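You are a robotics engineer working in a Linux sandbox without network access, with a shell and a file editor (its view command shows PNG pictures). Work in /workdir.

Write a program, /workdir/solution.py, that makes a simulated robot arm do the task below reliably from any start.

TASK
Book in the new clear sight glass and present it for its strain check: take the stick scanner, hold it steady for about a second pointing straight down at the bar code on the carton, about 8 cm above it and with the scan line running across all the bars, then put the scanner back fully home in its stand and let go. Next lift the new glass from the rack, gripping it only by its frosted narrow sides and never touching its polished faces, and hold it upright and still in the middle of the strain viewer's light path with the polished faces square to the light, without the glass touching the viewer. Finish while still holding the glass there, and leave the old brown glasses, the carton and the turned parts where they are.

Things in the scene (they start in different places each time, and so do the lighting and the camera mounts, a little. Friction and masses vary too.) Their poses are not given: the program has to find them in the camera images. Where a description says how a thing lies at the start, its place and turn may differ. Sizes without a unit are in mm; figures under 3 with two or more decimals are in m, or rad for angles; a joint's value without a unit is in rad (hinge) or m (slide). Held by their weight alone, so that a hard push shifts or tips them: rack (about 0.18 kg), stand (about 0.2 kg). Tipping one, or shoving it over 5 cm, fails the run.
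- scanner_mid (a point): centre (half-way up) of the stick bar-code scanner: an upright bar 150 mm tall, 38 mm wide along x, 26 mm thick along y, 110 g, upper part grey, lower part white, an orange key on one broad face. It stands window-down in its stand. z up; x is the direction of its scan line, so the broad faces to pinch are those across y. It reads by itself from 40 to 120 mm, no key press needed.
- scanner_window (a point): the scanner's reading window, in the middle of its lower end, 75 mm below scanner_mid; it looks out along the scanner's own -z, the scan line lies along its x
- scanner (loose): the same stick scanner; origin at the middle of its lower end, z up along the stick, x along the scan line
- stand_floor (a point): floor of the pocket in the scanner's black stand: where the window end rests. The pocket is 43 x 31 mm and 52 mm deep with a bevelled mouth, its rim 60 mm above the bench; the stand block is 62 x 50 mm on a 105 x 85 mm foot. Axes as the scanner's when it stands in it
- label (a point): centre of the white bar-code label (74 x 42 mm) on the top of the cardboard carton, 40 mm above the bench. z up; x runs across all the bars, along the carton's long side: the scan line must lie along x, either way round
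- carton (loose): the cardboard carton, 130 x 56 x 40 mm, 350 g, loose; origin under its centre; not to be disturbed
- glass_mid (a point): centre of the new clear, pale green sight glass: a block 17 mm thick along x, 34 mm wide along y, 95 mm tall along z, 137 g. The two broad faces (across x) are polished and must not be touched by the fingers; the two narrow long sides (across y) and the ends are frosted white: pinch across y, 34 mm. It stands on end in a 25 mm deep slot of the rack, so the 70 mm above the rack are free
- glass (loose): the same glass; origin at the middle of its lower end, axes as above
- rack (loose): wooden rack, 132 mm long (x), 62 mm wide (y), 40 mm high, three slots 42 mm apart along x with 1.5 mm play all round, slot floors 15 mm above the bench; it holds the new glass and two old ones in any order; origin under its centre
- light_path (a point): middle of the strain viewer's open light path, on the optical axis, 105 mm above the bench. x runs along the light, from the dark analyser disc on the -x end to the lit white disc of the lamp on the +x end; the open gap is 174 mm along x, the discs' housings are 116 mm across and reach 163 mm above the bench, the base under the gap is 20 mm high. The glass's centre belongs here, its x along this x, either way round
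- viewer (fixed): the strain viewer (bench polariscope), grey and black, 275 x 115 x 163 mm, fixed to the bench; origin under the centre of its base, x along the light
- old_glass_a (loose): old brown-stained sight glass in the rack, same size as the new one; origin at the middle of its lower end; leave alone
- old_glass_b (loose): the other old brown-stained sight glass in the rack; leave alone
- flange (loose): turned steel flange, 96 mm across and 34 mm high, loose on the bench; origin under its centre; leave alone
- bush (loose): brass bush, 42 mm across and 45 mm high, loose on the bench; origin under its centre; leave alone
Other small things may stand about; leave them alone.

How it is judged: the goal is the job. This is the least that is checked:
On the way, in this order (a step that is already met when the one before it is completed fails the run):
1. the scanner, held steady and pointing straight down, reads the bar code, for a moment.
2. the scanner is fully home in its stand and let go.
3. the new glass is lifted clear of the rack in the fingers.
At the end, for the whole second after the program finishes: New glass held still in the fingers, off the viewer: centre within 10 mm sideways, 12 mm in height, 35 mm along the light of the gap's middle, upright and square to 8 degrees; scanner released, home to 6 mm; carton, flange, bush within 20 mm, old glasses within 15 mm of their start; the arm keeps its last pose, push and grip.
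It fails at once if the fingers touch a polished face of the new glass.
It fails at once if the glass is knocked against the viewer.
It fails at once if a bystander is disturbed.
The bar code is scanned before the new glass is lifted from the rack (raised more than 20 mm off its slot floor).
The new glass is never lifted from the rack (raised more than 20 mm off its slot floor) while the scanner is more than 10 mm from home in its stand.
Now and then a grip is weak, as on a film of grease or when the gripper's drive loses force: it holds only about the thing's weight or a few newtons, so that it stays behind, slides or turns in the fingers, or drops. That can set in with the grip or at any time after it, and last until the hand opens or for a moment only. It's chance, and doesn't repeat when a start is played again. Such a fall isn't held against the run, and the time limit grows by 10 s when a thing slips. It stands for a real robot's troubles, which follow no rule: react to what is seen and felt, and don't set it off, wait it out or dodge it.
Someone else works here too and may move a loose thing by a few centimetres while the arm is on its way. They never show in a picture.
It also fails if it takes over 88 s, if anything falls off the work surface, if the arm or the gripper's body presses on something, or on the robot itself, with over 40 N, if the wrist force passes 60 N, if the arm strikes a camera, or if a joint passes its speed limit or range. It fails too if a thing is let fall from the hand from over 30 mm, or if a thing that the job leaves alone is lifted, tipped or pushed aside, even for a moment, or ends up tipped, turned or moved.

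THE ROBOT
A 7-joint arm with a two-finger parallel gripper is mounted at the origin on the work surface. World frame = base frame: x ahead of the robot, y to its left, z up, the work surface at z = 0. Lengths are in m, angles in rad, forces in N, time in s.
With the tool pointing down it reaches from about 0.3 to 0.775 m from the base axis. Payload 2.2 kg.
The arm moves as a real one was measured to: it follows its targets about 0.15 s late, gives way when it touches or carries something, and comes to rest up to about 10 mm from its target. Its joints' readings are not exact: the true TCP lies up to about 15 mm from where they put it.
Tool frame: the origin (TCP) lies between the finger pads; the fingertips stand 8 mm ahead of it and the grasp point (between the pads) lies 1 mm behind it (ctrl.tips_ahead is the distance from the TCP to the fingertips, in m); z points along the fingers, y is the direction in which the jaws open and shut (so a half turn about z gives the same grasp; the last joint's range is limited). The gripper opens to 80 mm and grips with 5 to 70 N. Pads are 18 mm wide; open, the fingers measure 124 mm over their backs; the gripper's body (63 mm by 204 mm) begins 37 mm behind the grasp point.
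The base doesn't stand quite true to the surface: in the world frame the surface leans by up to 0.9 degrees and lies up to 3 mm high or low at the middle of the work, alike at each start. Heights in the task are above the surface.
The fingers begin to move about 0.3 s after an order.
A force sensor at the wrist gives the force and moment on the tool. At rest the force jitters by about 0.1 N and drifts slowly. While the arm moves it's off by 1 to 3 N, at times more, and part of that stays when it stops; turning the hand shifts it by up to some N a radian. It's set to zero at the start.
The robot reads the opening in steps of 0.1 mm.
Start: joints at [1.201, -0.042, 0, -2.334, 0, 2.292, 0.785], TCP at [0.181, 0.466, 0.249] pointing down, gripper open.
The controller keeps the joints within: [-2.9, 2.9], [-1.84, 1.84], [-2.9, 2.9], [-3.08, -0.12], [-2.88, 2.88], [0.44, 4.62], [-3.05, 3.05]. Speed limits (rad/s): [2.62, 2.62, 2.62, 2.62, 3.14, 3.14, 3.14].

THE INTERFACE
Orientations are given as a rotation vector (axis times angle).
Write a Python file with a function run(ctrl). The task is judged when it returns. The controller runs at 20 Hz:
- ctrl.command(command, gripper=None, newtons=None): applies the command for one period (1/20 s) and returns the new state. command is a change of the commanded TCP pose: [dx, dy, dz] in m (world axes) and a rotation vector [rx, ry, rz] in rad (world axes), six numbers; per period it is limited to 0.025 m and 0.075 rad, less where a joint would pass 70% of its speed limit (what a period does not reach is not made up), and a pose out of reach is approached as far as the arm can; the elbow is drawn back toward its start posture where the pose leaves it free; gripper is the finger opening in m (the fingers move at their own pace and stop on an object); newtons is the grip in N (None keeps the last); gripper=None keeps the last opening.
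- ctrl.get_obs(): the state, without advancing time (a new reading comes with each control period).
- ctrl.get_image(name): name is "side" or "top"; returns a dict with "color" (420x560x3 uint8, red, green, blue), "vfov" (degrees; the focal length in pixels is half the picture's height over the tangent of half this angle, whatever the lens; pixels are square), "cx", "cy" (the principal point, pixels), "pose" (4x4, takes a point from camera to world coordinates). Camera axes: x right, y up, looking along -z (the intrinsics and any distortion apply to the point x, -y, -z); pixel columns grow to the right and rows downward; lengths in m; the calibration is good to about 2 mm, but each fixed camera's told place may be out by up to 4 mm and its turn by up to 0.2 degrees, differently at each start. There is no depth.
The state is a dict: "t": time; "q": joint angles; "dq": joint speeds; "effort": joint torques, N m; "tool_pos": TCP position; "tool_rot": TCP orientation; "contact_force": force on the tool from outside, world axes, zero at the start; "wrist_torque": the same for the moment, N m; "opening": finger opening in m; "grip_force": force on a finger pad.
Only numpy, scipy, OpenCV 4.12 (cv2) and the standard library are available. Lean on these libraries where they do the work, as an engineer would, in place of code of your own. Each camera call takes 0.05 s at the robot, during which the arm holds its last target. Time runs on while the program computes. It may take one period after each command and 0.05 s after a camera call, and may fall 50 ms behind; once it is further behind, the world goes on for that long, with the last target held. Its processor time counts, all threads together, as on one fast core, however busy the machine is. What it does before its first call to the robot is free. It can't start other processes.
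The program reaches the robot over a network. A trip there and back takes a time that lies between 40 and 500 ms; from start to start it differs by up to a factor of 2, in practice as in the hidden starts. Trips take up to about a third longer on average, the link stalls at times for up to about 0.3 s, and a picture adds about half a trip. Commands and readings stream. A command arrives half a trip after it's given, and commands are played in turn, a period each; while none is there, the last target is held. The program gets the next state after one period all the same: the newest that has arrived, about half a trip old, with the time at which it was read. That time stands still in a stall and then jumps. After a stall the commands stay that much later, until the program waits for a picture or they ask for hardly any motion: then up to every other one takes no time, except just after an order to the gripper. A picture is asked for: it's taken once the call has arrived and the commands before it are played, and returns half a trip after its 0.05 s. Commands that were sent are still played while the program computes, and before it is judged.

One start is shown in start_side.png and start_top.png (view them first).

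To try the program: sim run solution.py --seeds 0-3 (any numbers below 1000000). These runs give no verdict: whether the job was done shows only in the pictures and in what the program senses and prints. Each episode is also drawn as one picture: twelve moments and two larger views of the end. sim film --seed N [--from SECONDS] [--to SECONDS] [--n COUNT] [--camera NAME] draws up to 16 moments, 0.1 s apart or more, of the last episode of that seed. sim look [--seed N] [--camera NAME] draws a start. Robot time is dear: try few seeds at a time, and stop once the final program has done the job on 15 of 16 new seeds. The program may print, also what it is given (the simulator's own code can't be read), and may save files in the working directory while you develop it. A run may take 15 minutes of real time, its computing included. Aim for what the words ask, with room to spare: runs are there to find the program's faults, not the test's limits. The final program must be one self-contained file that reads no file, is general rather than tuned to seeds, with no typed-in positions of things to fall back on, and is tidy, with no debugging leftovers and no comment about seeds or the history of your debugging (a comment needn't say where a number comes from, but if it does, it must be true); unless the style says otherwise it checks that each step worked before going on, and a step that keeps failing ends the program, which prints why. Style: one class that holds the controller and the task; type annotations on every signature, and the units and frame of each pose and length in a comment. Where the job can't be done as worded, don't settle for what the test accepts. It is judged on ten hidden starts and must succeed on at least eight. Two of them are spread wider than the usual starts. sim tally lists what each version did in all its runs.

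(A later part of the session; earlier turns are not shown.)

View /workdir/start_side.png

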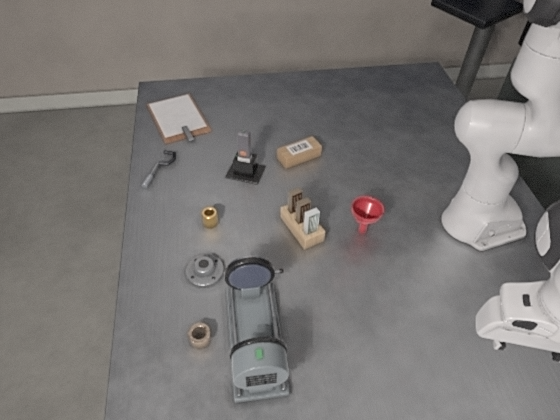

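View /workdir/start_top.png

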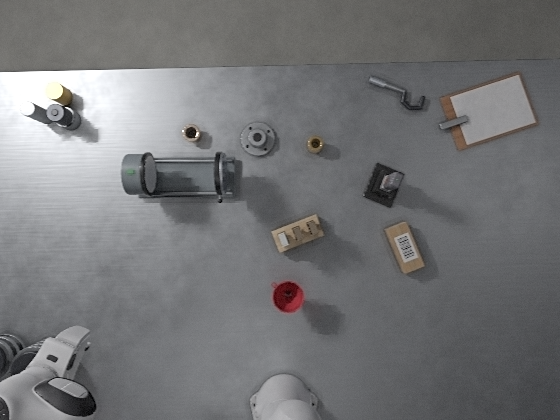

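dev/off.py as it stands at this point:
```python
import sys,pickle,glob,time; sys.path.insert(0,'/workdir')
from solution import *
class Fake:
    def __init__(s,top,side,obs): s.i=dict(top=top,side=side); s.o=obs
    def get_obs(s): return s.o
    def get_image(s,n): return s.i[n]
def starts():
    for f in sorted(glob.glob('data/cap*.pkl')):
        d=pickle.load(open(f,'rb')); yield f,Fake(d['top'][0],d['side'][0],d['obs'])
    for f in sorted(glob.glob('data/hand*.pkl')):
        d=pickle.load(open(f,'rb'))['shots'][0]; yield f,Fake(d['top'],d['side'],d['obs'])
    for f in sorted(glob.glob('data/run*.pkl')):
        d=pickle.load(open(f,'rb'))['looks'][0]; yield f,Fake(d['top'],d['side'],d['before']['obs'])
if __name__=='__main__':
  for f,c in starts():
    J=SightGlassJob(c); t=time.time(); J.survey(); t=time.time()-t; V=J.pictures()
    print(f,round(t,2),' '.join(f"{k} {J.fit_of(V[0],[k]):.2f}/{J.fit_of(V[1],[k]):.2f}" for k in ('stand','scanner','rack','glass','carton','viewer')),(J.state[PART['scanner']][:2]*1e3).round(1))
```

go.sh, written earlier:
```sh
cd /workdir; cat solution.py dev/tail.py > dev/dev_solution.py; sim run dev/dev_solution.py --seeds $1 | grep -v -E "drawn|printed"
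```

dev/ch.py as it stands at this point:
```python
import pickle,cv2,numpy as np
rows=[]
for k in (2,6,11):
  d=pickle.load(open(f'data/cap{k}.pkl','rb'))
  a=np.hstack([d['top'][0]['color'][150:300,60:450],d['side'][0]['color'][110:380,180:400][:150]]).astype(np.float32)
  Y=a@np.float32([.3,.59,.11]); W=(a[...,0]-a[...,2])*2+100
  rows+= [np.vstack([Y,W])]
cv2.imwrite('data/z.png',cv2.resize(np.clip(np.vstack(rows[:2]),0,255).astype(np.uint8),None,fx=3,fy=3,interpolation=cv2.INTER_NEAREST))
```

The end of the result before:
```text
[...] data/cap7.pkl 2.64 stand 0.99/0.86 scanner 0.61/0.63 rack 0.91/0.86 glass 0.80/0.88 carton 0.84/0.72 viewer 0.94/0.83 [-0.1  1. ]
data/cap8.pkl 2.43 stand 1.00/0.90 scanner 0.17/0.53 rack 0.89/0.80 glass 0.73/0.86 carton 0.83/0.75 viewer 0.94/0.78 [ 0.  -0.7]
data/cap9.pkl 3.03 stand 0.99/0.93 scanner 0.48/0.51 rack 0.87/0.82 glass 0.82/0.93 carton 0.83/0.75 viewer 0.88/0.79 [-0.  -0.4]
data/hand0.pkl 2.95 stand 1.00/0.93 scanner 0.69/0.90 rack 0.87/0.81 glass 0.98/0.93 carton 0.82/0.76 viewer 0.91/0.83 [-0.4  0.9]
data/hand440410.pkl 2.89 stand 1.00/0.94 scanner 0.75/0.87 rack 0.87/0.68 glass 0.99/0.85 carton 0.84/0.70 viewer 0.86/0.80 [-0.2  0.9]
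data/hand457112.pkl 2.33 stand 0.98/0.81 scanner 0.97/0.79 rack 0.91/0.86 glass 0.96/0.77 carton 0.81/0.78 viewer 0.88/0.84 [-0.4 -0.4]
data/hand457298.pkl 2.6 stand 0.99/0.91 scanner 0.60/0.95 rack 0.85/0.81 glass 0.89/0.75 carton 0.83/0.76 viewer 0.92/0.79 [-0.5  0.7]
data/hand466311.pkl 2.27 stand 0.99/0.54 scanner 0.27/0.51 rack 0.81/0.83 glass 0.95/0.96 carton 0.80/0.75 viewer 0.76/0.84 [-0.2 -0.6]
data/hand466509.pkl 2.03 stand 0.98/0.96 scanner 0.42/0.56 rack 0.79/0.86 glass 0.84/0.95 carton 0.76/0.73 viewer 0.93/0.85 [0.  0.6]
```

```bash
bash /workdir/dev/go.sh 0-1; ls -t /workdir/pics | head -3
```

```text
seed 0: ran (51.28 s, 3.44 s of it while the program computed)
  peaks (forces smoothed over 0.04 s; joint_speed as a share of its limit): {'wrist_N': 3.07, 'joint_speed': 0.48}
    7.8 s: the stand has moved
    42.3 s: the rack has moved
    done: the glass is held in the light path
    id 450619 survey:0-0 calibrate:0-5 take:scanner5-15 scan:15-23 put_back:scanner23-34 take:glass35-42 present:42-50
seed 1: ran (53.12 s, 4.84 s of it while the program computed)
  peaks (forces smoothed over 0.04 s; joint_speed as a share of its limit): {'wrist_N': 3.58, 'joint_speed': 0.51}
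    38.7 s: the rack has moved
    38.7 s: the glass has shifted in the fingers
    43.3 s: the glass has shifted in the fingers
    45.3 s: the glass has shifted in the fingers
    46.5 s: the glass has shifted in the fingers
    done: the glass is held in the light path
    id 435282 survey:0-0 calibrate:0-6 take:scanner6-16 scan:16-21 put_back:scanner21-30 take:glass32-39 present:39-51
2 run
film_23_1.png
film_23_0.png
film_21_24.png
```

View /workdir/pics/film_23_1.png

```bash
cd /workdir; cat > dev/show.py <<'E'
from off import *
np.set_printoptions(precision=1,suppress=True,linewidth=220)
def load(L,key):
    J=SightGlassJob(Fake(L['top'],L['side'],L['before']['obs']))
    for k,v in L.get(key,L['before']).items(): setattr(J,k,v.copy() if hasattr(v,'copy') else v)
    J.obs=L['before']['obs']; return J
def draw(J,L,cam,c,size=50,k=4):
    view=make_view(cam,L[cam],J.obs); e=match(view,J.edges(view,list(J.scene(J.state,J.obs))),0); u=project(view,J.camera(view,J.state),c).round().astype(int)
    im=cv2.copyMakeBorder(L[cam]['color'],300,300,300,300,0)[u[1]+300-size:u[1]+300+size,u[0]+300-size:u[0]+300+size,::-1]
    im=cv2.resize(np.clip(im*1.1,0,255).astype(np.uint8),None,fx=k,fy=k,interpolation=cv2.INTER_CUBIC)
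    for p,q in zip(e['pixel'],e['weight']*EDGE_WIDTH[e['channel']]**2): cv2.circle(im,tuple(((p-u+size+.5)*k).astype(int)),1,(0,255,0) if q>.25 else (0,0,255),-1)
    cv2.putText(im,f"{J.obs['t']:.1f} {L['phase']}",(3,14),0,.5,(0,255,255),1); return im
if __name__=='__main__':
    R=pickle.load(open(f'data/run{sys.argv[1]}.pkl','rb')); t0,t1=(float(a) for a in sys.argv[2:4]) if len(sys.argv)>2 else (0,999); T=[]
    for L in R['looks'][1:]:
        J=load(L,'after'); B=load(L,'before')
        if not t0<=J.obs['t']<=t1: continue
        T.append(draw(J,L,'side',J.where('hand')[:3,3]-[0,0,.06])); v=make_view('side',L['side'],J.obs)
        print(f"{J.obs['t']:.1f}",L['phase'],' '.join(f"{k}{difference(J.where(k),B.where(k))[[0,1,2,5]]*[1e3,1e3,1e3,57]}{J.fit_of(v,[k]):.2f}" for k in ['hand']+([L['phase'][5:]] if L['phase'].startswith('look') else [])+([J.held] if J.held else [])),
           (difference(np.linalg.inv(J.where('hand'))@J.where(J.held),DOWN)[:3]*1e3 if J.held else ''),round(J.obs['opening']*1e3,1),round(J.obs['grip_force'],1),J.obs['contact_force'])
    while len(T)%5: T.append(0*T[0])
    cv2.imwrite('data/z.png',np.vstack([np.hstack(T[i:i+5]) for i in range(0,len(T),5)]))
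E
python3 dev/show.py 450619; cp data/z.png data/z2.png; python3 dev/show.py 435282
```

View /workdir/data/z.png

View /workdir/data/z2.png

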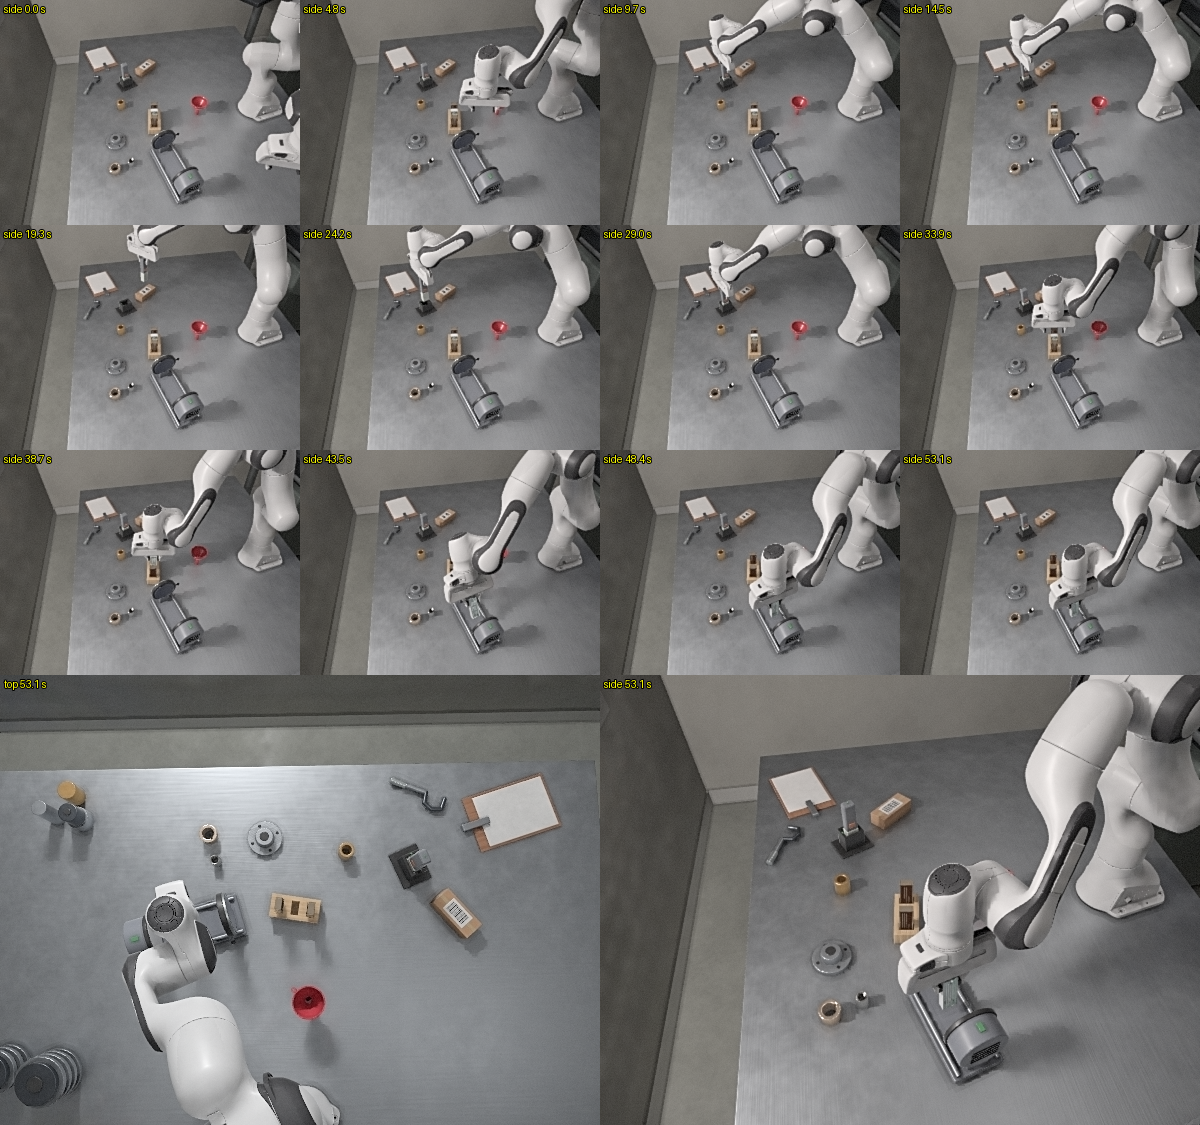

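```text
5.0 calibrate: hand[-1.6  4.6 -5.2  0.2]0.96  75.0 0.0 [-0.1 -0.1 -0.2]
7.8 look:stand hand[-0.1 -0.5 -1.2 -0.1]0.84 stand[  0.7 -11.6  -0.6  -0.2]0.82  75.0 0.0 [ 0.7 -0.3  0.1]
8.8 look:stand hand[ 0.3 -0.1 -0.4 -0. ]0.79 stand[ 0.4  0.2 -0.3 -0. ]0.83  75.0 0.0 [ 1.  -0.4 -0.1]
11.3 look:stand hand[-0.4  0.2 -0.3  0. ]0.76 stand[-0.5 -0.1 -0.2  0. ]0.83  75.0 0.0 [ 0.5 -0.5 -0.3]
15.3 look:stand hand[ 0.   0.1 -0.1  0.1]0.76 stand[ 2.2 -1.8  0.  -0.2]0.73 scanner[ 0.2  0.3 -1.2  0.1]0.89 [ -0.   -0.  126.7] 26.5 38.3 [ 0.5 -0.7 -1.2]
18.9 look:carton hand[-0.6  0.2  0.  -0.1]1.00 carton[ 0.3 -0.5  0.1  0. ]0.78 scanner[-1.5  0.1  0.4 -0.1]0.95 [ -1.1  -0.1 126.2] 26.5 38.3 [ 0.6 -0.1 -1.1]
22.7 look:carton hand[-0.1  0.2  0.1 -0. ]1.00 carton[ 0.2 -0.3 -0.   0. ]0.78 scanner[-1.2 -0.3  0.  -0. ]0.97 [ -2.2  -0.1 126.4] 26.5 38.4 [ 0.5  0.  -1.2]
26.6 look:stand hand[ 0.6  0.4 -0.   0.1]0.80 stand[ 1.  -1.4 -0.1 -0.1]0.80 scanner[1.6 0.4 0.2 0.1]0.88 [ -1.1  -0.1 126.1] 26.5 38.3 [ 0.7 -0.9 -1.3]
33.5 look:stand hand[-0.6 -0.4  0.2 -0. ]0.72 stand[ 0.5 -1.8  0.1 -0.1]0.79  75.0 0.0 [ 0.6 -0.5 -0. ]
36.9 look:rack hand[-0.3 -0.6 -0.2 -0. ]0.89 rack[-0.5 -0.1  0.1 -0.1]0.83  75.0 0.0 [-0.1  0.2  0.2]
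39.3 look:rack hand[-0.2  0.1  0.1 -0. ]0.86 rack[-0.3 -0.1 -0.1 -0.1]0.82  75.0 0.0 [-0.3  0.3  0.1]
42.3 look:rack hand[-0.1 -0.1 -0.2 -0. ]0.85 rack[ 9.2 -2.8 -0.1 -0.1]0.85 glass[-0.2  0.  -0.2 -0. ]0.83 [ 0.4  0.  71.8] 33.8 39.9 [ 0.   0.1 -1.4]
47.4 look:viewer hand[-0.1 -0.4  0.1 -0.1]0.64 viewer[-0.2  0.1 -0.4  0. ]0.33 glass[-0.2  0.3  0.5 -0.1]0.98 [ 1.  -0.  71.4] 33.8 39.9 [-0.3  0.3 -1.4]
49.7 look:viewer hand[-0.   0.1  0.2 -0. ]0.64 viewer[ 0.   0.  -0.2  0. ]0.34 glass[-0.1  0.3  0.7 -0. ]0.99 [ 1.2 -0.1 70.9] 33.8 39.9 [-0.3  0.1 -1.2]
5.9 calibrate: hand[-3.8  4.5 -5.   0.5]0.93  75.0 0.0 [-0.2  0.  -0.2]
8.5 look:stand hand[ 0.5 -0.1 -2.7 -0.2]0.97 stand[ 1.3 -1.3 -1.  -0.2]0.92  75.0 0.0 [-0.6 -0.   0.1]
10.2 look:stand hand[ 0.2  0.2 -0.8 -0.1]0.91 stand[ 0.3 -0.2 -0.7 -0.2]0.92  75.0 0.0 [-0.2 -0.2  0.1]
15.6 look:stand hand[ 0.2 -0.3 -0.2  0. ]0.96 stand[ 2.1 -0.7 -0.  -0.2]0.93 scanner[ 0.3 -0.2  0.2  0. ]0.86 [  0.5   0.  124.6] 25.9 39.6 [-0.4 -0.2 -1.1]
18.7 look:carton hand[-0.  -0.  -0.1 -0.1]0.77 carton[ 0.6 -0.4  0.5 -0.1]0.75 scanner[ 0.1  0.3  0.  -0.1]0.78 [  0.7   0.  124.5] 25.9 39.6 [-0.  -0.3 -1. ]
21.1 look:carton hand[-0.5  0.  -0.  -0. ]0.76 carton[ 0.1 -0.7 -0.1 -0.1]0.75 scanner[-0.4 -0.   0.2 -0. ]0.81 [  0.8   0.  124.3] 25.9 39.6 [-0.2 -0.3 -1.1]
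24.7 look:stand hand[ 0.4 -0.3 -0.5  0.1]0.96 stand[ 1.  -0.3 -0.3 -0.1]0.93 scanner[ 0.6 -0.1 -0.5  0.1]0.88 [  1.    0.  124.3] 25.9 39.6 [-0.4  0.2 -1. ]
30.0 look:stand hand[-0.  -0.   0.1 -0. ]0.97 stand[ 0.2 -0.4 -0.1 -0. ]0.91  75.0 0.0 [-0.3  0.2  0.2]
33.5 look:rack hand[-0.4  0.   0.4  0. ]0.90 rack[-0.6 -0.1  0.  -0.1]0.87  75.0 0.0 [-0.2 -0.1  0.3]
35.3 look:rack hand[-0.1 -0.5  0.1 -0. ]0.93 rack[-0.3  0.  -0.  -0.1]0.87  75.0 0.0 [0.1 0.2 0.2]
38.7 look:rack hand[-0.1  0.   0.   0. ]0.89 rack[ 5.4 -1.3 -0.  -1.1]0.88 glass[ -4.2 -25.3  -0.3  -0.4]0.62 [-25.4  -0.1  72.4] 33.8 40.0 [ 0.1  0.1 -1.1]
43.3 look:viewer hand[ 0.4 -1.  -0.1 -0. ]0.52 viewer[-0.8 -1.  -0.6 -0. ]0.75 glass[-5.1 19.7  4.5 -0. ]0.81 [-4.2 -0.1 78.4] 33.8 40.0 [ 0.   0.3 -1.4]
45.3 look:viewer hand[-0.5  0.1 -0.3  0. ]0.23 viewer[-0.  0. -0. -0.]0.43 glass[-1.6  3.7  1.2  0.1]0.53 [-0.3 -0.1 77.3] 33.8 40.0 [ 0.2  0.3 -1. ]
46.5 look:viewer hand[-0.   0.  -0.4  0. ]0.08 viewer[-0.1  0.3  0.2 -0. ]0.36 glass[ 1.5 -5.7  7.2 -0.1]0.70 [-6.1 -0.1 69.6] 33.8 40.0 [-0.2  0.5 -0.8]
48.4 look:viewer hand[0.1 0.2 0.1 0. ]0.21 viewer[-0.1  0.  -0.  -0. ]0.36 glass[-0.   0.5 -0.2 -0. ]0.59 [-5.7 -0.1 69.9] 33.8 40.0 [ 0.3  0.1 -1.4]
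51.5 look:viewer hand[-0.   0.   0.1 -0. ]0.18 viewer[-0.  0. -0. -0.]0.34 glass[-0.3  0.8 -0.4 -0. ]0.57 [-4.9 -0.1 70.4] 33.8 40.0 [ 0.3  0.1 -0.9]
```

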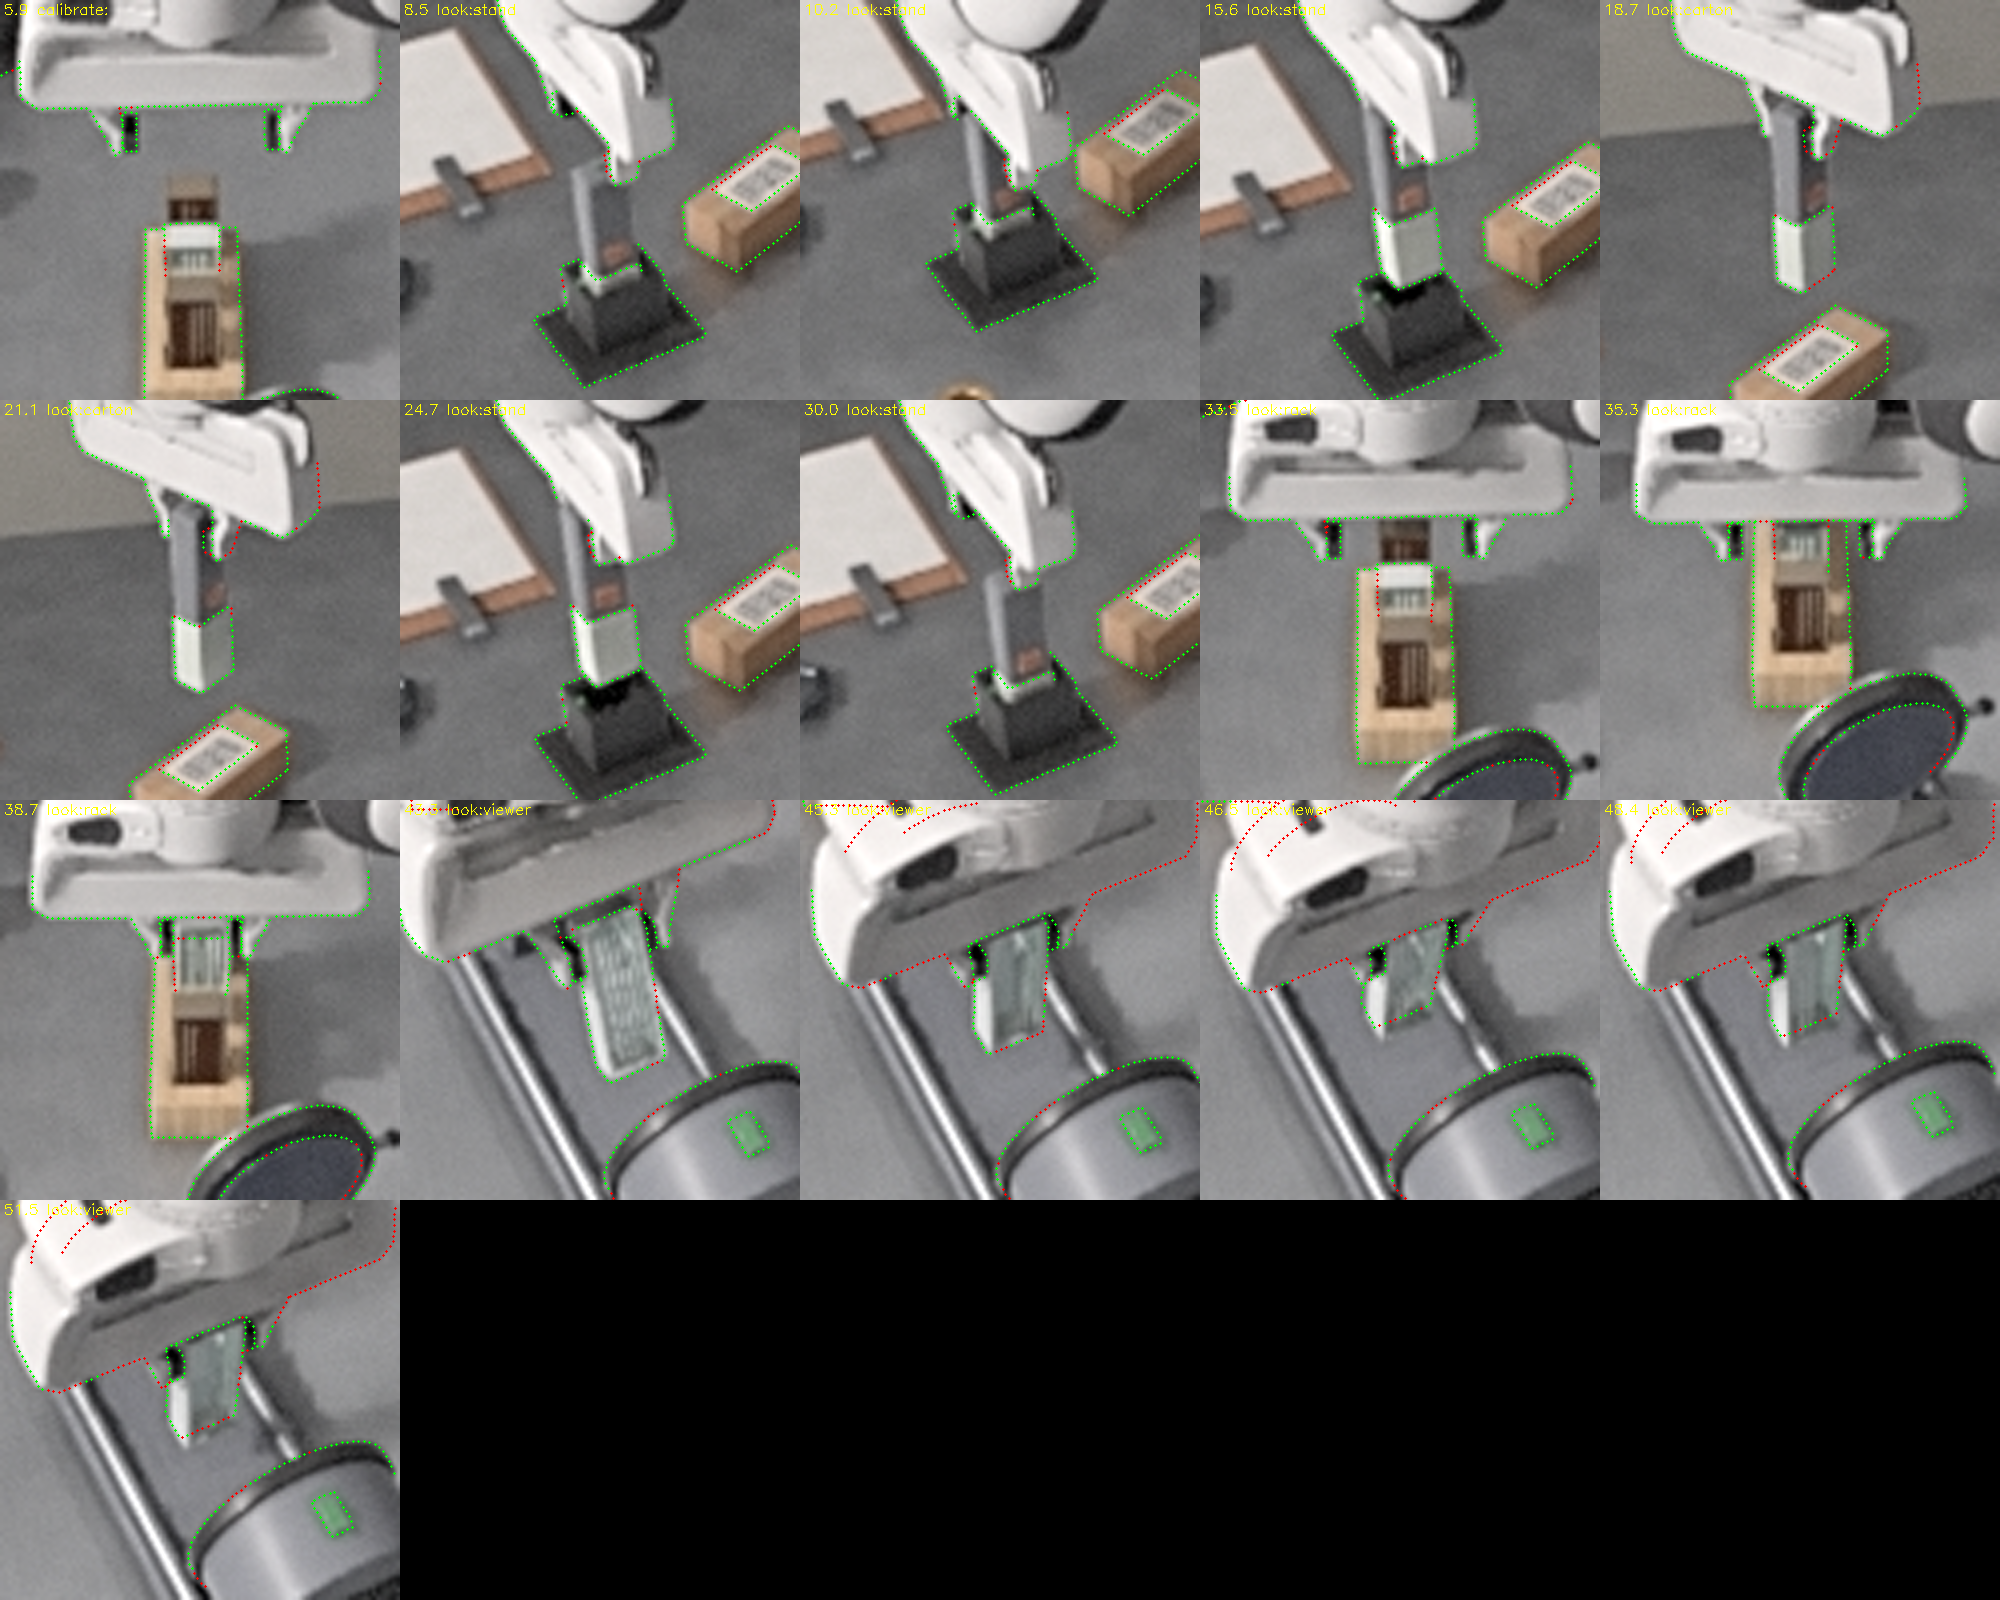

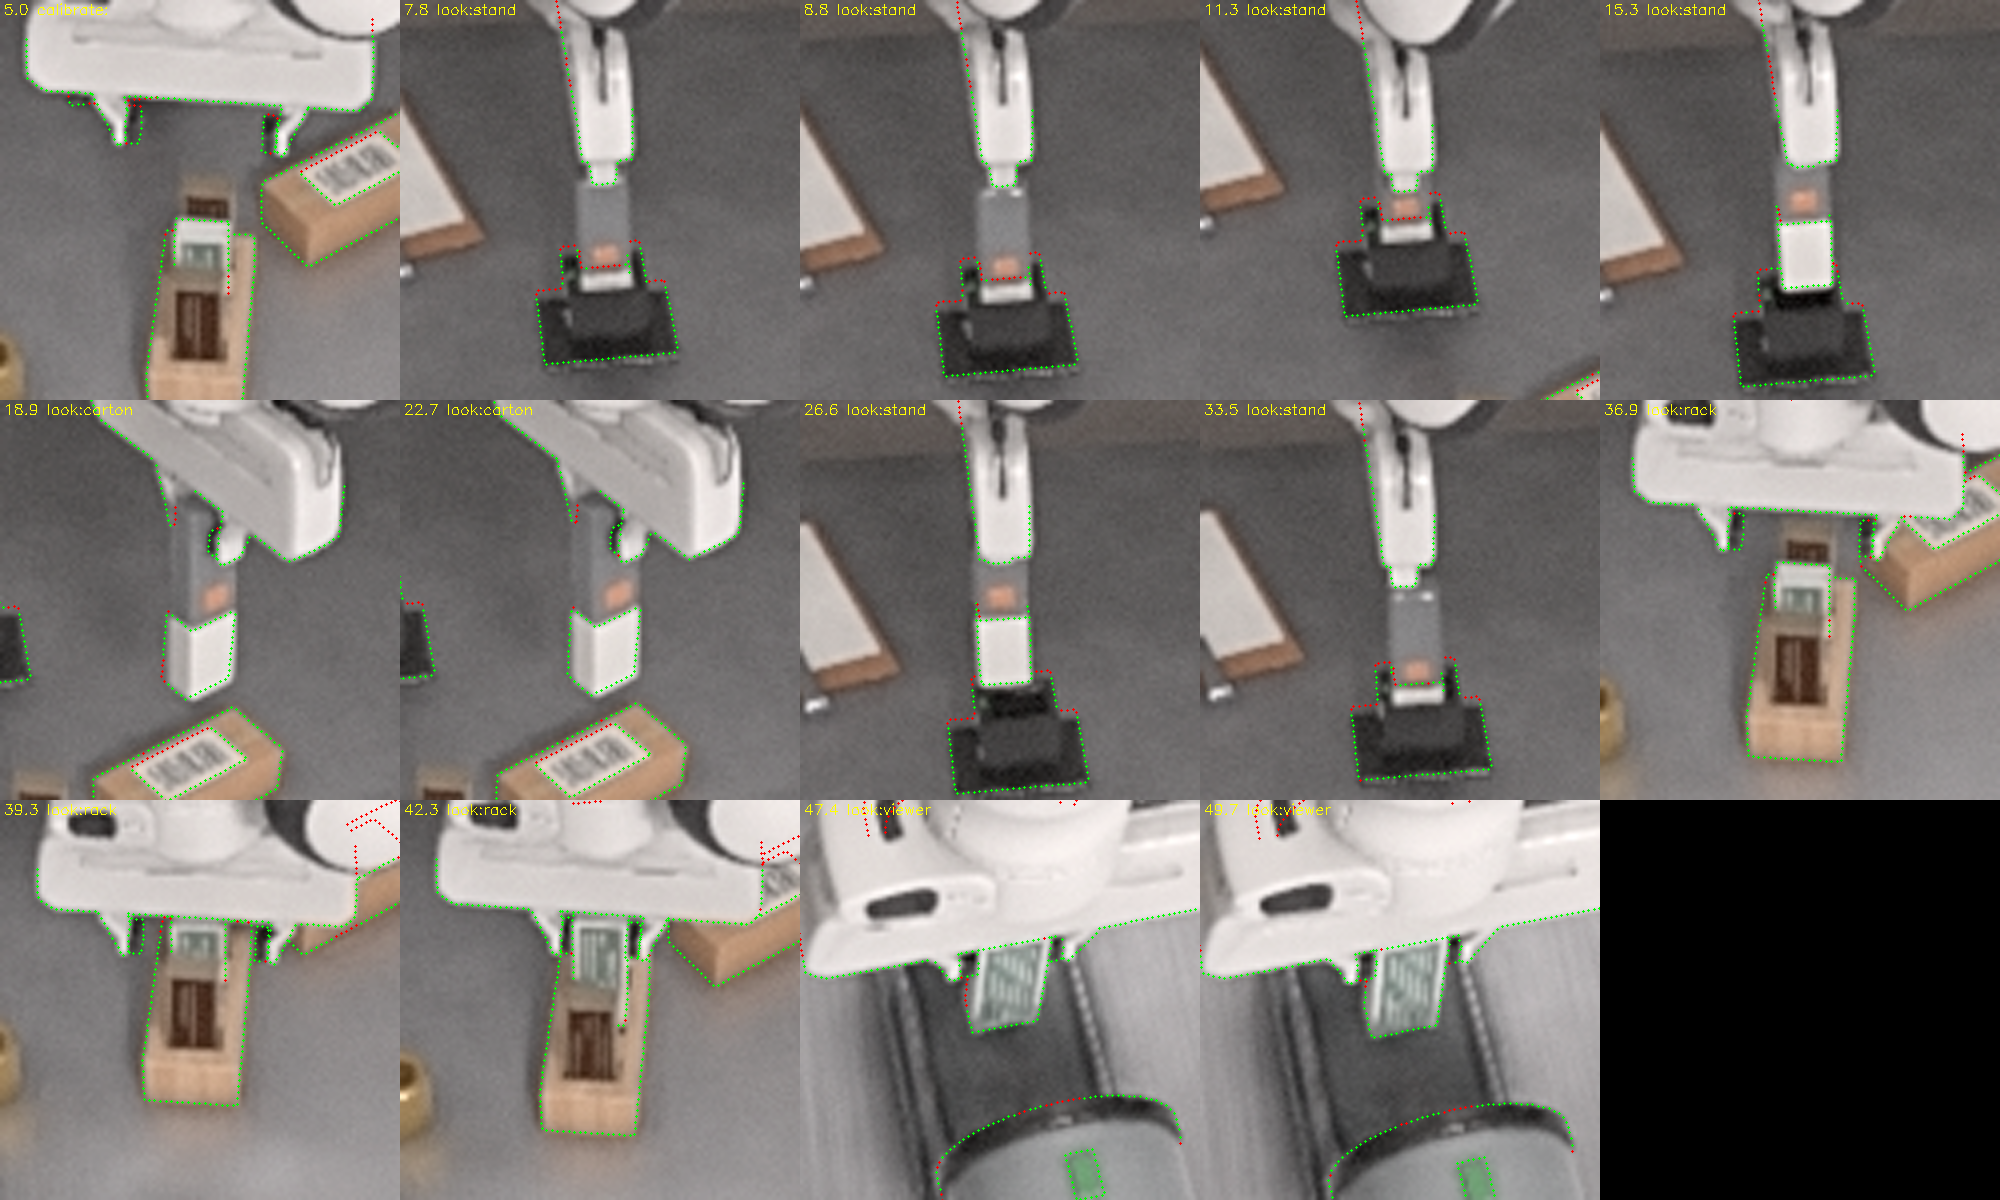

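```bash
cd /workdir; cat > dev/tr.py <<'E'
from off import *
np.set_printoptions(precision=1,suppress=True,linewidth=220)
R=pickle.load(open(f'data/run{sys.argv[1]}.pkl','rb')); k=int(sys.argv[4]) if len(sys.argv)>4 else 2
for o,g,t,tr,ph,*_ in R['steps'][::k]:
    if float(sys.argv[2])<=o['t']<=float(sys.argv[3]):
        print(f"{o['t']:.2f} z{g[2,3]*1e3:.1f} err",difference(t,g)*np.repeat([1e3,57],3),'trim',tr*np.repeat([1e3,57],3),'F',o['contact_force'],f"{o['opening']*1e3:.1f} {o['grip_force']:.1f}")
E
python3 dev/tr.py 450619 37 42.5; python3 dev/tr.py 450619 26.5 32 3
```

```text
37.23 z138.0 err [-0.6 -2.4  2.7 -1.1  0.1  0.2] trim [ 5.7 -7.5  7.8 -1.2 -1.6  0.7] F [-0.1  0.1  0.1] 75.0 0.0
37.33 z133.1 err [-0.6 -2.4  7.6 -1.1  0.1  0.3] trim [ 5.8 -7.1  7.8 -1.  -1.6  0.7] F [-0.   0.   0.1] 75.0 0.0
37.42 z126.1 err [-0.6 -2.3 14.4 -1.   0.1  0.3] trim [ 6.  -6.6  7.8 -0.8 -1.6  0.6] F [0.  0.1 0.4] 75.0 0.0
37.52 z117.8 err [-0.6 -1.8 20.4 -0.8  0.2  0.3] trim [ 6.1 -6.2  7.8 -0.6 -1.6  0.6] F [-0.3 -0.6  0.1] 75.0 0.0
37.62 z109.0 err [-1.  -1.1 23.  -0.6  0.2  0.3] trim [ 6.4 -5.9  7.8 -0.5 -1.7  0.5] F [-1.  -0.3  0. ] 75.0 0.0
37.73 z100.6 err [-1.4 -0.5 22.4 -0.4  0.3  0.2] trim [ 6.7 -5.8  7.7 -0.4 -1.7  0.5] F [ 0.1 -0.2  0.6] 75.0 0.0
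37.83 z93.6 err [-1.6 -0.1 19.5 -0.2  0.3  0.2] trim [ 7.  -5.8  7.7 -0.3 -1.8  0.4] F [-0.7  0.7  0.2] 75.0 0.0
37.92 z88.7 err [-1.6  0.  15.2  0.   0.2  0.1] trim [ 7.4 -5.8  7.7 -0.3 -1.8  0.4] F [ 0.  -0.6  0.3] 75.0 0.0
38.02 z86.9 err [-1.7  0.2  9.5  0.1  0.1  0. ] trim [ 7.7 -5.8  7.7 -0.4 -1.9  0.4] F [-0.9  0.7  0.2] 75.0 0.0
38.12 z86.9 err [-1.6  0.2  4.5  0.1  0.  -0. ] trim [ 7.7 -5.8  7.7 -0.4 -1.9  0.4] F [-0.5 -0.3  0.6] 75.0 0.0
38.23 z86.9 err [-1.3  0.3  2.3  0.1 -0.1 -0.1] trim [ 7.7 -5.8  7.7 -0.4 -1.9  0.4] F [-0.5 -0.   0.1] 75.0 0.0
38.33 z86.9 err [-0.8  0.3  2.5  0.1 -0.2 -0.1] trim [ 7.9 -5.8  7.2 -0.4 -1.8  0.4] F [0.2 0.2 0.5] 75.0 0.0
38.42 z86.9 err [-0.5  0.3  2.7  0.1 -0.2 -0.1] trim [ 8.1 -5.9  6.6 -0.4 -1.8  0.5] F [0.1 0.1 0.5] 75.0 0.0
38.52 z86.9 err [-0.4  0.3  2.6  0.1 -0.2 -0.1] trim [ 8.2 -6.   6.1 -0.4 -1.7  0.5] F [0.1 0.1 0.3] 75.0 0.0
38.62 z86.9 err [-0.5  0.2  2.5  0.1 -0.2 -0.1] trim [ 8.3 -6.   5.5 -0.5 -1.7  0.5] F [-0.1 -0.1 -0. ] 75.0 0.0
38.73 z86.9 err [-0.5  0.1  2.5  0.  -0.2 -0.1] trim [ 8.4 -6.   4.9 -0.5 -1.6  0.5] F [0.1 0.3 0.2] 75.0 0.0
38.83 z86.9 err [-0.6  0.1  2.3  0.  -0.2 -0.1] trim [ 8.5 -6.1  4.4 -0.5 -1.6  0.5] F [-0.   0.3  0.2] 75.0 0.0
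38.92 z86.9 err [-0.8  0.1  1.9 -0.  -0.1 -0. ] trim [ 8.6 -6.1  4.  -0.5 -1.6  0.5] F [0.1 0.  0.4] 75.0 0.0
39.02 z86.9 err [-0.9  0.1  1.4 -0.  -0.1 -0. ] trim [ 8.8 -6.1  3.6 -0.5 -1.5  0.5] F [0.2 0.3 0. ] 75.0 0.0
39.12 z86.9 err [-0.9  0.1  0.9 -0.  -0.  -0. ] trim [ 9.  -6.1  3.4 -0.5 -1.5  0.5] F [-0.4  0.5  0.1] 75.0 0.0
39.61 z86.9 err [-0.2 -0.1 -0.1 -0.  -0.   0. ] trim [ 9.1 -6.1  3.4 -0.5 -1.5  0.5] F [-0.   0.5  0.3] 75.0 0.0
39.71 z86.8 err [-0.1 -0.1 -0.  -0.  -0.   0.1] trim [ 9.1 -6.1  3.4 -0.5 -1.5  0.5] F [-0.2  0.3  0.2] 75.0 0.0
39.81 z86.8 err [ 0.  -0.1 -0.  -0.  -0.   0.1] trim [ 9.1 -6.1  3.4 -0.5 -1.5  0.5] F [-0.3  0.2  0.1] 75.0 0.0
39.91 z86.8 err [-0.  -0.2 -0.1 -0.  -0.   0.1] trim [ 9.1 -6.1  3.4 -0.5 -1.5  0.5] F [-0.1  0.2  0.5] 75.0 0.0
40.01 z86.8 err [-0.  -0.2 -0.1 -0.  -0.   0. ] trim [ 9.1 -6.1  3.4 -0.5 -1.5  0.5] F [-0.2  0.3  0.2] 75.0 0.0
40.11 z86.8 err [-0.1 -0.2 -0.2 -0.   0.   0. ] trim [ 9.1 -6.1  3.4 -0.5 -1.5  0.5] F [-0.2  0.4  0.2] 75.0 0.0
40.21 z86.8 err [-0.1 -0.2 -0.2 -0.   0.  -0. ] trim [ 9.1 -6.1  3.4 -0.5 -1.5  0.5] F [-0.1  0.4  0.2] 75.0 0.0
40.31 z86.8 err [-0.1 -0.2 -0.2 -0.   0.  -0. ] trim [ 9.1 -6.1  3.4 -0.5 -1.5  0.5] F [-0.1  0.3  0. ] 75.0 0.0
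40.41 z86.8 err [-0.1 -0.1 -0.3 -0.   0.  -0. ] trim [ 9.1 -6.1  3.4 -0.5 -1.5  0.5] F [-0.3  0.4  0.2] 75.0 0.0
40.51 z86.8 err [-0.1 -0.1 -0.3 -0.   0.  -0. ] trim [ 9.1 -6.1  3.4 -0.5 -1.5  0.5] F [-0.1  0.3  0.2] 75.0 0.0
40.61 z86.8 err [-0.1 -0.1 -0.3  0.   0.  -0. ] trim [ 9.1 -6.1  3.4 -0.5 -1.5  0.5] F [-0.1  0.3  0. ] 69.5 0.0
40.71 z86.8 err [-0.1 -0.1 -0.3  0.   0.  -0. ] trim [ 9.1 -6.1  3.4 -0.5 -1.5  0.5] F [-0.2  0.3  0.2] 60.2 0.0
40.81 z86.8 err [-0.1 -0.1 -0.3  0.   0.  -0. ] trim [ 9.1 -6.1  3.4 -0.5 -1.5  0.5] F [-0.   0.4  0.1] 50.2 0.0
40.91 z86.8 err [-0.1 -0.1 -0.3  0.   0.  -0. ] trim [ 9.1 -6.1  3.4 -0.5 -1.5  0.5] F [-0.1  0.4  0.1] 40.2 0.0
41.01 z86.8 err [-0.1 -0.1 -0.3  0.   0.  -0. ] trim [ 9.1 -6.1  3.4 -0.5 -1.5  0.5] F [-0.5  0.5  0.7] 33.8 39.9
41.11 z86.8 err [-0.  -0.1 -0.3  0.   0.  -0. ] trim [ 9.1 -6.1  3.4 -0.5 -1.5  0.5] F [-0.4  0.4  0.8] 33.8 39.9
41.21 z87.4 err [-0.  -0.1 -0.9  0.   0.  -0. ] trim [ 9.2 -6.1  3.4 -0.5 -1.5  0.5] F [-0.7  0.4  1. ] 33.8 39.9
41.31 z91.5 err [-0.  -0.1 -5.   0.   0.  -0. ] trim [ 9.2 -6.   3.4 -0.5 -1.5  0.5] F [-0.5  0.6  0.9] 33.8 39.9
41.41 z98.5 err [  0.1  -0.1 -11.9   0.    0.   -0. ] trim [ 9.1 -6.   3.4 -0.5 -1.5  0.6] F [-0.1  0.4 -1.4] 33.8 39.9
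41.51 z106.8 err [  1.2  -0.3 -19.4  -0.   -0.1  -0. ] trim [ 9.  -6.   3.4 -0.5 -1.5  0.6] F [-0.6  0.4 -1.9] 33.8 39.9
41.61 z115.2 err [  3.6  -0.5 -25.8  -0.   -0.4   0. ] trim [ 8.4 -5.9  3.4 -0.5 -1.5  0.6] F [-0.8 -0.1 -2.3] 33.8 39.8
41.71 z122.1 err [  6.5  -0.9 -27.7  -0.1  -0.9   0. ] trim [ 7.2 -5.7  3.4 -0.5 -1.3  0.6] F [-0.4 -0.1 -2.9] 33.8 39.8
41.81 z126.2 err [  8.5  -1.3 -23.8  -0.2  -1.4   0. ] trim [ 5.6 -5.5  3.4 -0.4 -1.   0.5] F [-1.8  0.  -2.3] 33.8 39.8
41.91 z126.8 err [  8.8  -1.4 -15.6  -0.2  -1.3   0. ] trim [ 4.8 -5.3  3.4 -0.4 -0.9  0.5] F [-1.  -0.6 -1. ] 33.8 39.8
42.01 z126.8 err [ 8.8 -1.3 -8.9 -0.2 -1.3  0. ] trim [ 4.8 -5.3  3.4 -0.4 -0.9  0.5] F [ 0.5 -0.  -0.8] 33.8 39.9
42.11 z126.8 err [ 7.7 -1.1 -6.7 -0.2 -1.1  0. ] trim [ 4.8 -5.3  3.4 -0.4 -0.9  0.5] F [-0.3  0.2 -0.7] 33.8 39.9
26.82 z206.7 err [ 2.2 -0.1  1.9  0.3 -1.1 -0.7] trim [-0.8 -4.7 13.2 -0.2 -3.  -1.1] F [ 0.4 -0.7 -1.2] 26.5 38.3
26.92 z196.4 err [ 2.4  1.  11.9  0.3 -1.  -0.7] trim [-1.2 -4.6 13.2 -0.2 -2.8 -0.9] F [ 0.7 -0.6 -1.3] 26.5 38.3
26.92 z192.5 err [ 2.5  1.4 15.9  0.3 -1.  -0.7] trim [-1.2 -4.6 13.2 -0.2 -2.8 -0.9] F [ 0.7 -0.6 -1.3] 26.5 38.3
27.27 z192.5 err [-0.4  2.4  8.7  0.4 -0.9 -0.7] trim [-1.2 -4.6 13.2 -0.2 -2.8 -0.9] F [ 1.1 -0.6 -0.9] 26.5 38.3
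27.43 z192.5 err [-1.7  2.8  5.1  0.4 -0.8 -0.8] trim [-0.8 -5.5 11.  -0.3 -2.5 -0.7] F [ 0.4 -0.4 -1.3] 26.5 38.3
27.57 z192.5 err [-2.2  3.   3.2  0.4 -0.9 -0.8] trim [-0.1 -6.5  9.8 -0.5 -2.2 -0.4] F [ 0.6 -0.3 -1.2] 26.5 38.3
27.73 z192.5 err [-2.   3.   3.2  0.4 -1.  -0.8] trim [ 0.6 -7.5  8.8 -0.6 -1.9 -0.1] F [ 0.6 -0.4 -1.1] 26.5 38.3
27.88 z192.5 err [-2.1  3.2  3.   0.5 -0.9 -0.8] trim [ 1.3 -8.5  7.7 -0.8 -1.6  0.1] F [ 0.5 -0.6 -1.1] 26.5 38.3
28.02 z192.5 err [-2.1  3.4  2.5  0.5 -0.9 -0.8] trim [ 2.  -9.6  6.8 -0.9 -1.3  0.4] F [ 0.8 -0.4 -0.9] 26.5 38.3
28.18 z192.5 err [-2.3  3.6  1.2  0.6 -0.8 -0.8] trim [  2.7 -10.8   6.3  -1.1  -1.    0.6] F [ 0.8 -0.4 -1.2] 26.5 38.3
28.32 z192.5 err [-2.5  3.6 -0.3  0.6 -0.7 -0.7] trim [  3.5 -12.    6.2  -1.3  -0.7   0.9] F [ 0.5 -0.4 -1. ] 26.5 38.3
28.42 z192.5 err [-2.   3.3 -0.8  0.6 -0.7 -0.6] trim [  4.  -12.7   6.4  -1.4  -0.6   1. ] F [ 0.2 -0.5 -0.7] 26.5 38.3
28.42 z192.5 err [-2.   3.3 -0.8  0.6 -0.7 -0.6] trim [  4.  -12.7   6.4  -1.4  -0.6   1. ] F [ 0.2 -0.5 -0.7] 26.5 38.3
28.77 z192.5 err [ 1.1  0.  -1.9  0.1 -0.7 -0.1] trim [  3.8 -12.8   6.8  -1.5  -0.4   1. ] F [ 0.4 -0.3 -1. ] 26.5 38.3
28.93 z192.5 err [ 2.  -1.  -1.9 -0.1 -0.7  0. ] trim [  3.2 -12.6   7.4  -1.4  -0.2   1.1] F [ 0.8 -0.5 -1. ] 26.5 38.4
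29.07 z192.5 err [ 2.4 -1.6 -1.8 -0.2 -0.7  0.1] trim [  2.5 -12.1   8.1  -1.4   0.1   1. ] F [ 0.9 -0.6 -1.1] 26.5 38.3
29.23 z192.5 err [ 2.6 -2.  -1.3 -0.3 -0.7  0.1] trim [  1.7 -11.5   8.5  -1.3   0.3   1. ] F [ 0.4 -1.  -1.2] 26.5 38.4
29.38 z191.9 err [ 2.7 -2.1 -0.5 -0.4 -0.7  0.2] trim [  0.8 -10.8   8.7  -1.2   0.6   0.9] F [ 0.6 -0.6 -1.1] 26.5 38.4
29.52 z189.1 err [ 2.3 -1.9  2.3 -0.4 -0.6  0.2] trim [  0.1 -10.2   8.7  -1.    0.7   0.9] F [ 0.5 -0.1 -1.5] 26.5 38.4
29.68 z184.5 err [ 1.5 -1.3  6.6 -0.2 -0.4  0.2] trim [-0.5 -9.8  8.7 -1.   0.9  0.8] F [ 0.5 -0.5 -1.3] 26.5 38.4
29.82 z178.4 err [ 0.8 -0.8 10.8 -0.1 -0.1  0.2] trim [-0.8 -9.5  8.7 -0.9  0.9  0.7] F [ 0.9  0.3 -0.7] 26.5 38.4
29.98 z171.3 err [-0.1 -0.2 12.8  0.1  0.2  0.2] trim [-0.9 -9.3  8.7 -0.9  0.9  0.7] F [ 1.3  0.3 -1.5] 26.5 38.3
30.12 z163.7 err [-1.3  0.6 13.8  0.4  0.6  0.3] trim [-0.6 -9.4  8.7 -1.   0.8  0.6] F [ 0.3 -0.5 -0.3] 26.5 38.3
30.15 z156.1 err [-1.5  0.8 20.3  0.5  0.7  0.2] trim [-0.5 -9.5  8.7 -1.1  0.7  0.6] F [ 0.1 -0.7 -0.7] 26.5 38.3
30.43 z148.8 err [-3.4  1.9 15.5  0.9  1.4  0.3] trim [ 0.2 -9.9  8.7 -1.3  0.4  0.5] F [ 1.4 -1.  -1.6] 26.4 38.3
30.57 z142.3 err [-3.2  1.8 17.1  0.9  1.4  0.3] trim [  1.1 -10.4   8.7  -1.5   0.    0.4] F [ 1.3 -1.4 -1. ] 26.5 38.3
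30.73 z137.1 err [-2.8  1.6 15.4  0.9  1.4  0.3] trim [  2.  -10.9   8.7  -1.8  -0.4   0.3] F [-0. -0. -1.] 26.5 38.3
30.88 z133.7 err [-2.   1.  11.   0.7  1.2  0.3] trim [  2.7 -11.2   8.7  -2.   -0.8   0.3] F [ 0.3  0.3 -0.9] 26.5 38.5
31.02 z132.5 err [-1.   0.7  6.5  0.5  0.9  0.3] trim [  3.1 -11.5   8.7  -2.2  -1.1   0.2] F [ 0.7  0.2 -1.5] 26.5 38.5
31.18 z132.5 err [-0.2  0.1  3.1  0.2  0.5  0.3] trim [  3.1 -11.5   8.7  -2.2  -1.1   0.2] F [ 0.6  0.4 -0.9] 26.5 38.4
31.32 z132.5 err [ 0.8 -0.4  2.8  0.   0.1  0.3] trim [  3.1 -11.5   8.7  -2.2  -1.1   0.2] F [-0.2  0.3  1.6] 26.5 38.6
31.48 z132.5 err [ 1.2 -0.7  2.8 -0.1 -0.   0.3] trim [  3.1 -11.5   8.7  -2.2  -1.1   0.2] F [-0.3  0.3  1.7] 26.5 38.5
31.62 z132.5 err [ 1.2 -0.7  2.8 -0.1 -0.   0.3] trim [  3.1 -11.5   8.7  -2.2  -1.1   0.2] F [-0.4  0.3  1.6] 26.5 38.6
31.77 z132.5 err [ 1.5 -0.9  2.8 -0.2 -0.1  0.3] trim [  3.1 -11.5   8.7  -2.2  -1.1   0.2] F [ 0.9 -0.4  0.2] 29.3 0.0
31.93 z132.5 err [ 1.7 -1.1  2.5 -0.2 -0.2  0.3] trim [  3.1 -11.5   8.7  -2.2  -1.1   0.2] F [ 0.4 -0.4 -0.2] 43.0 0.0
```

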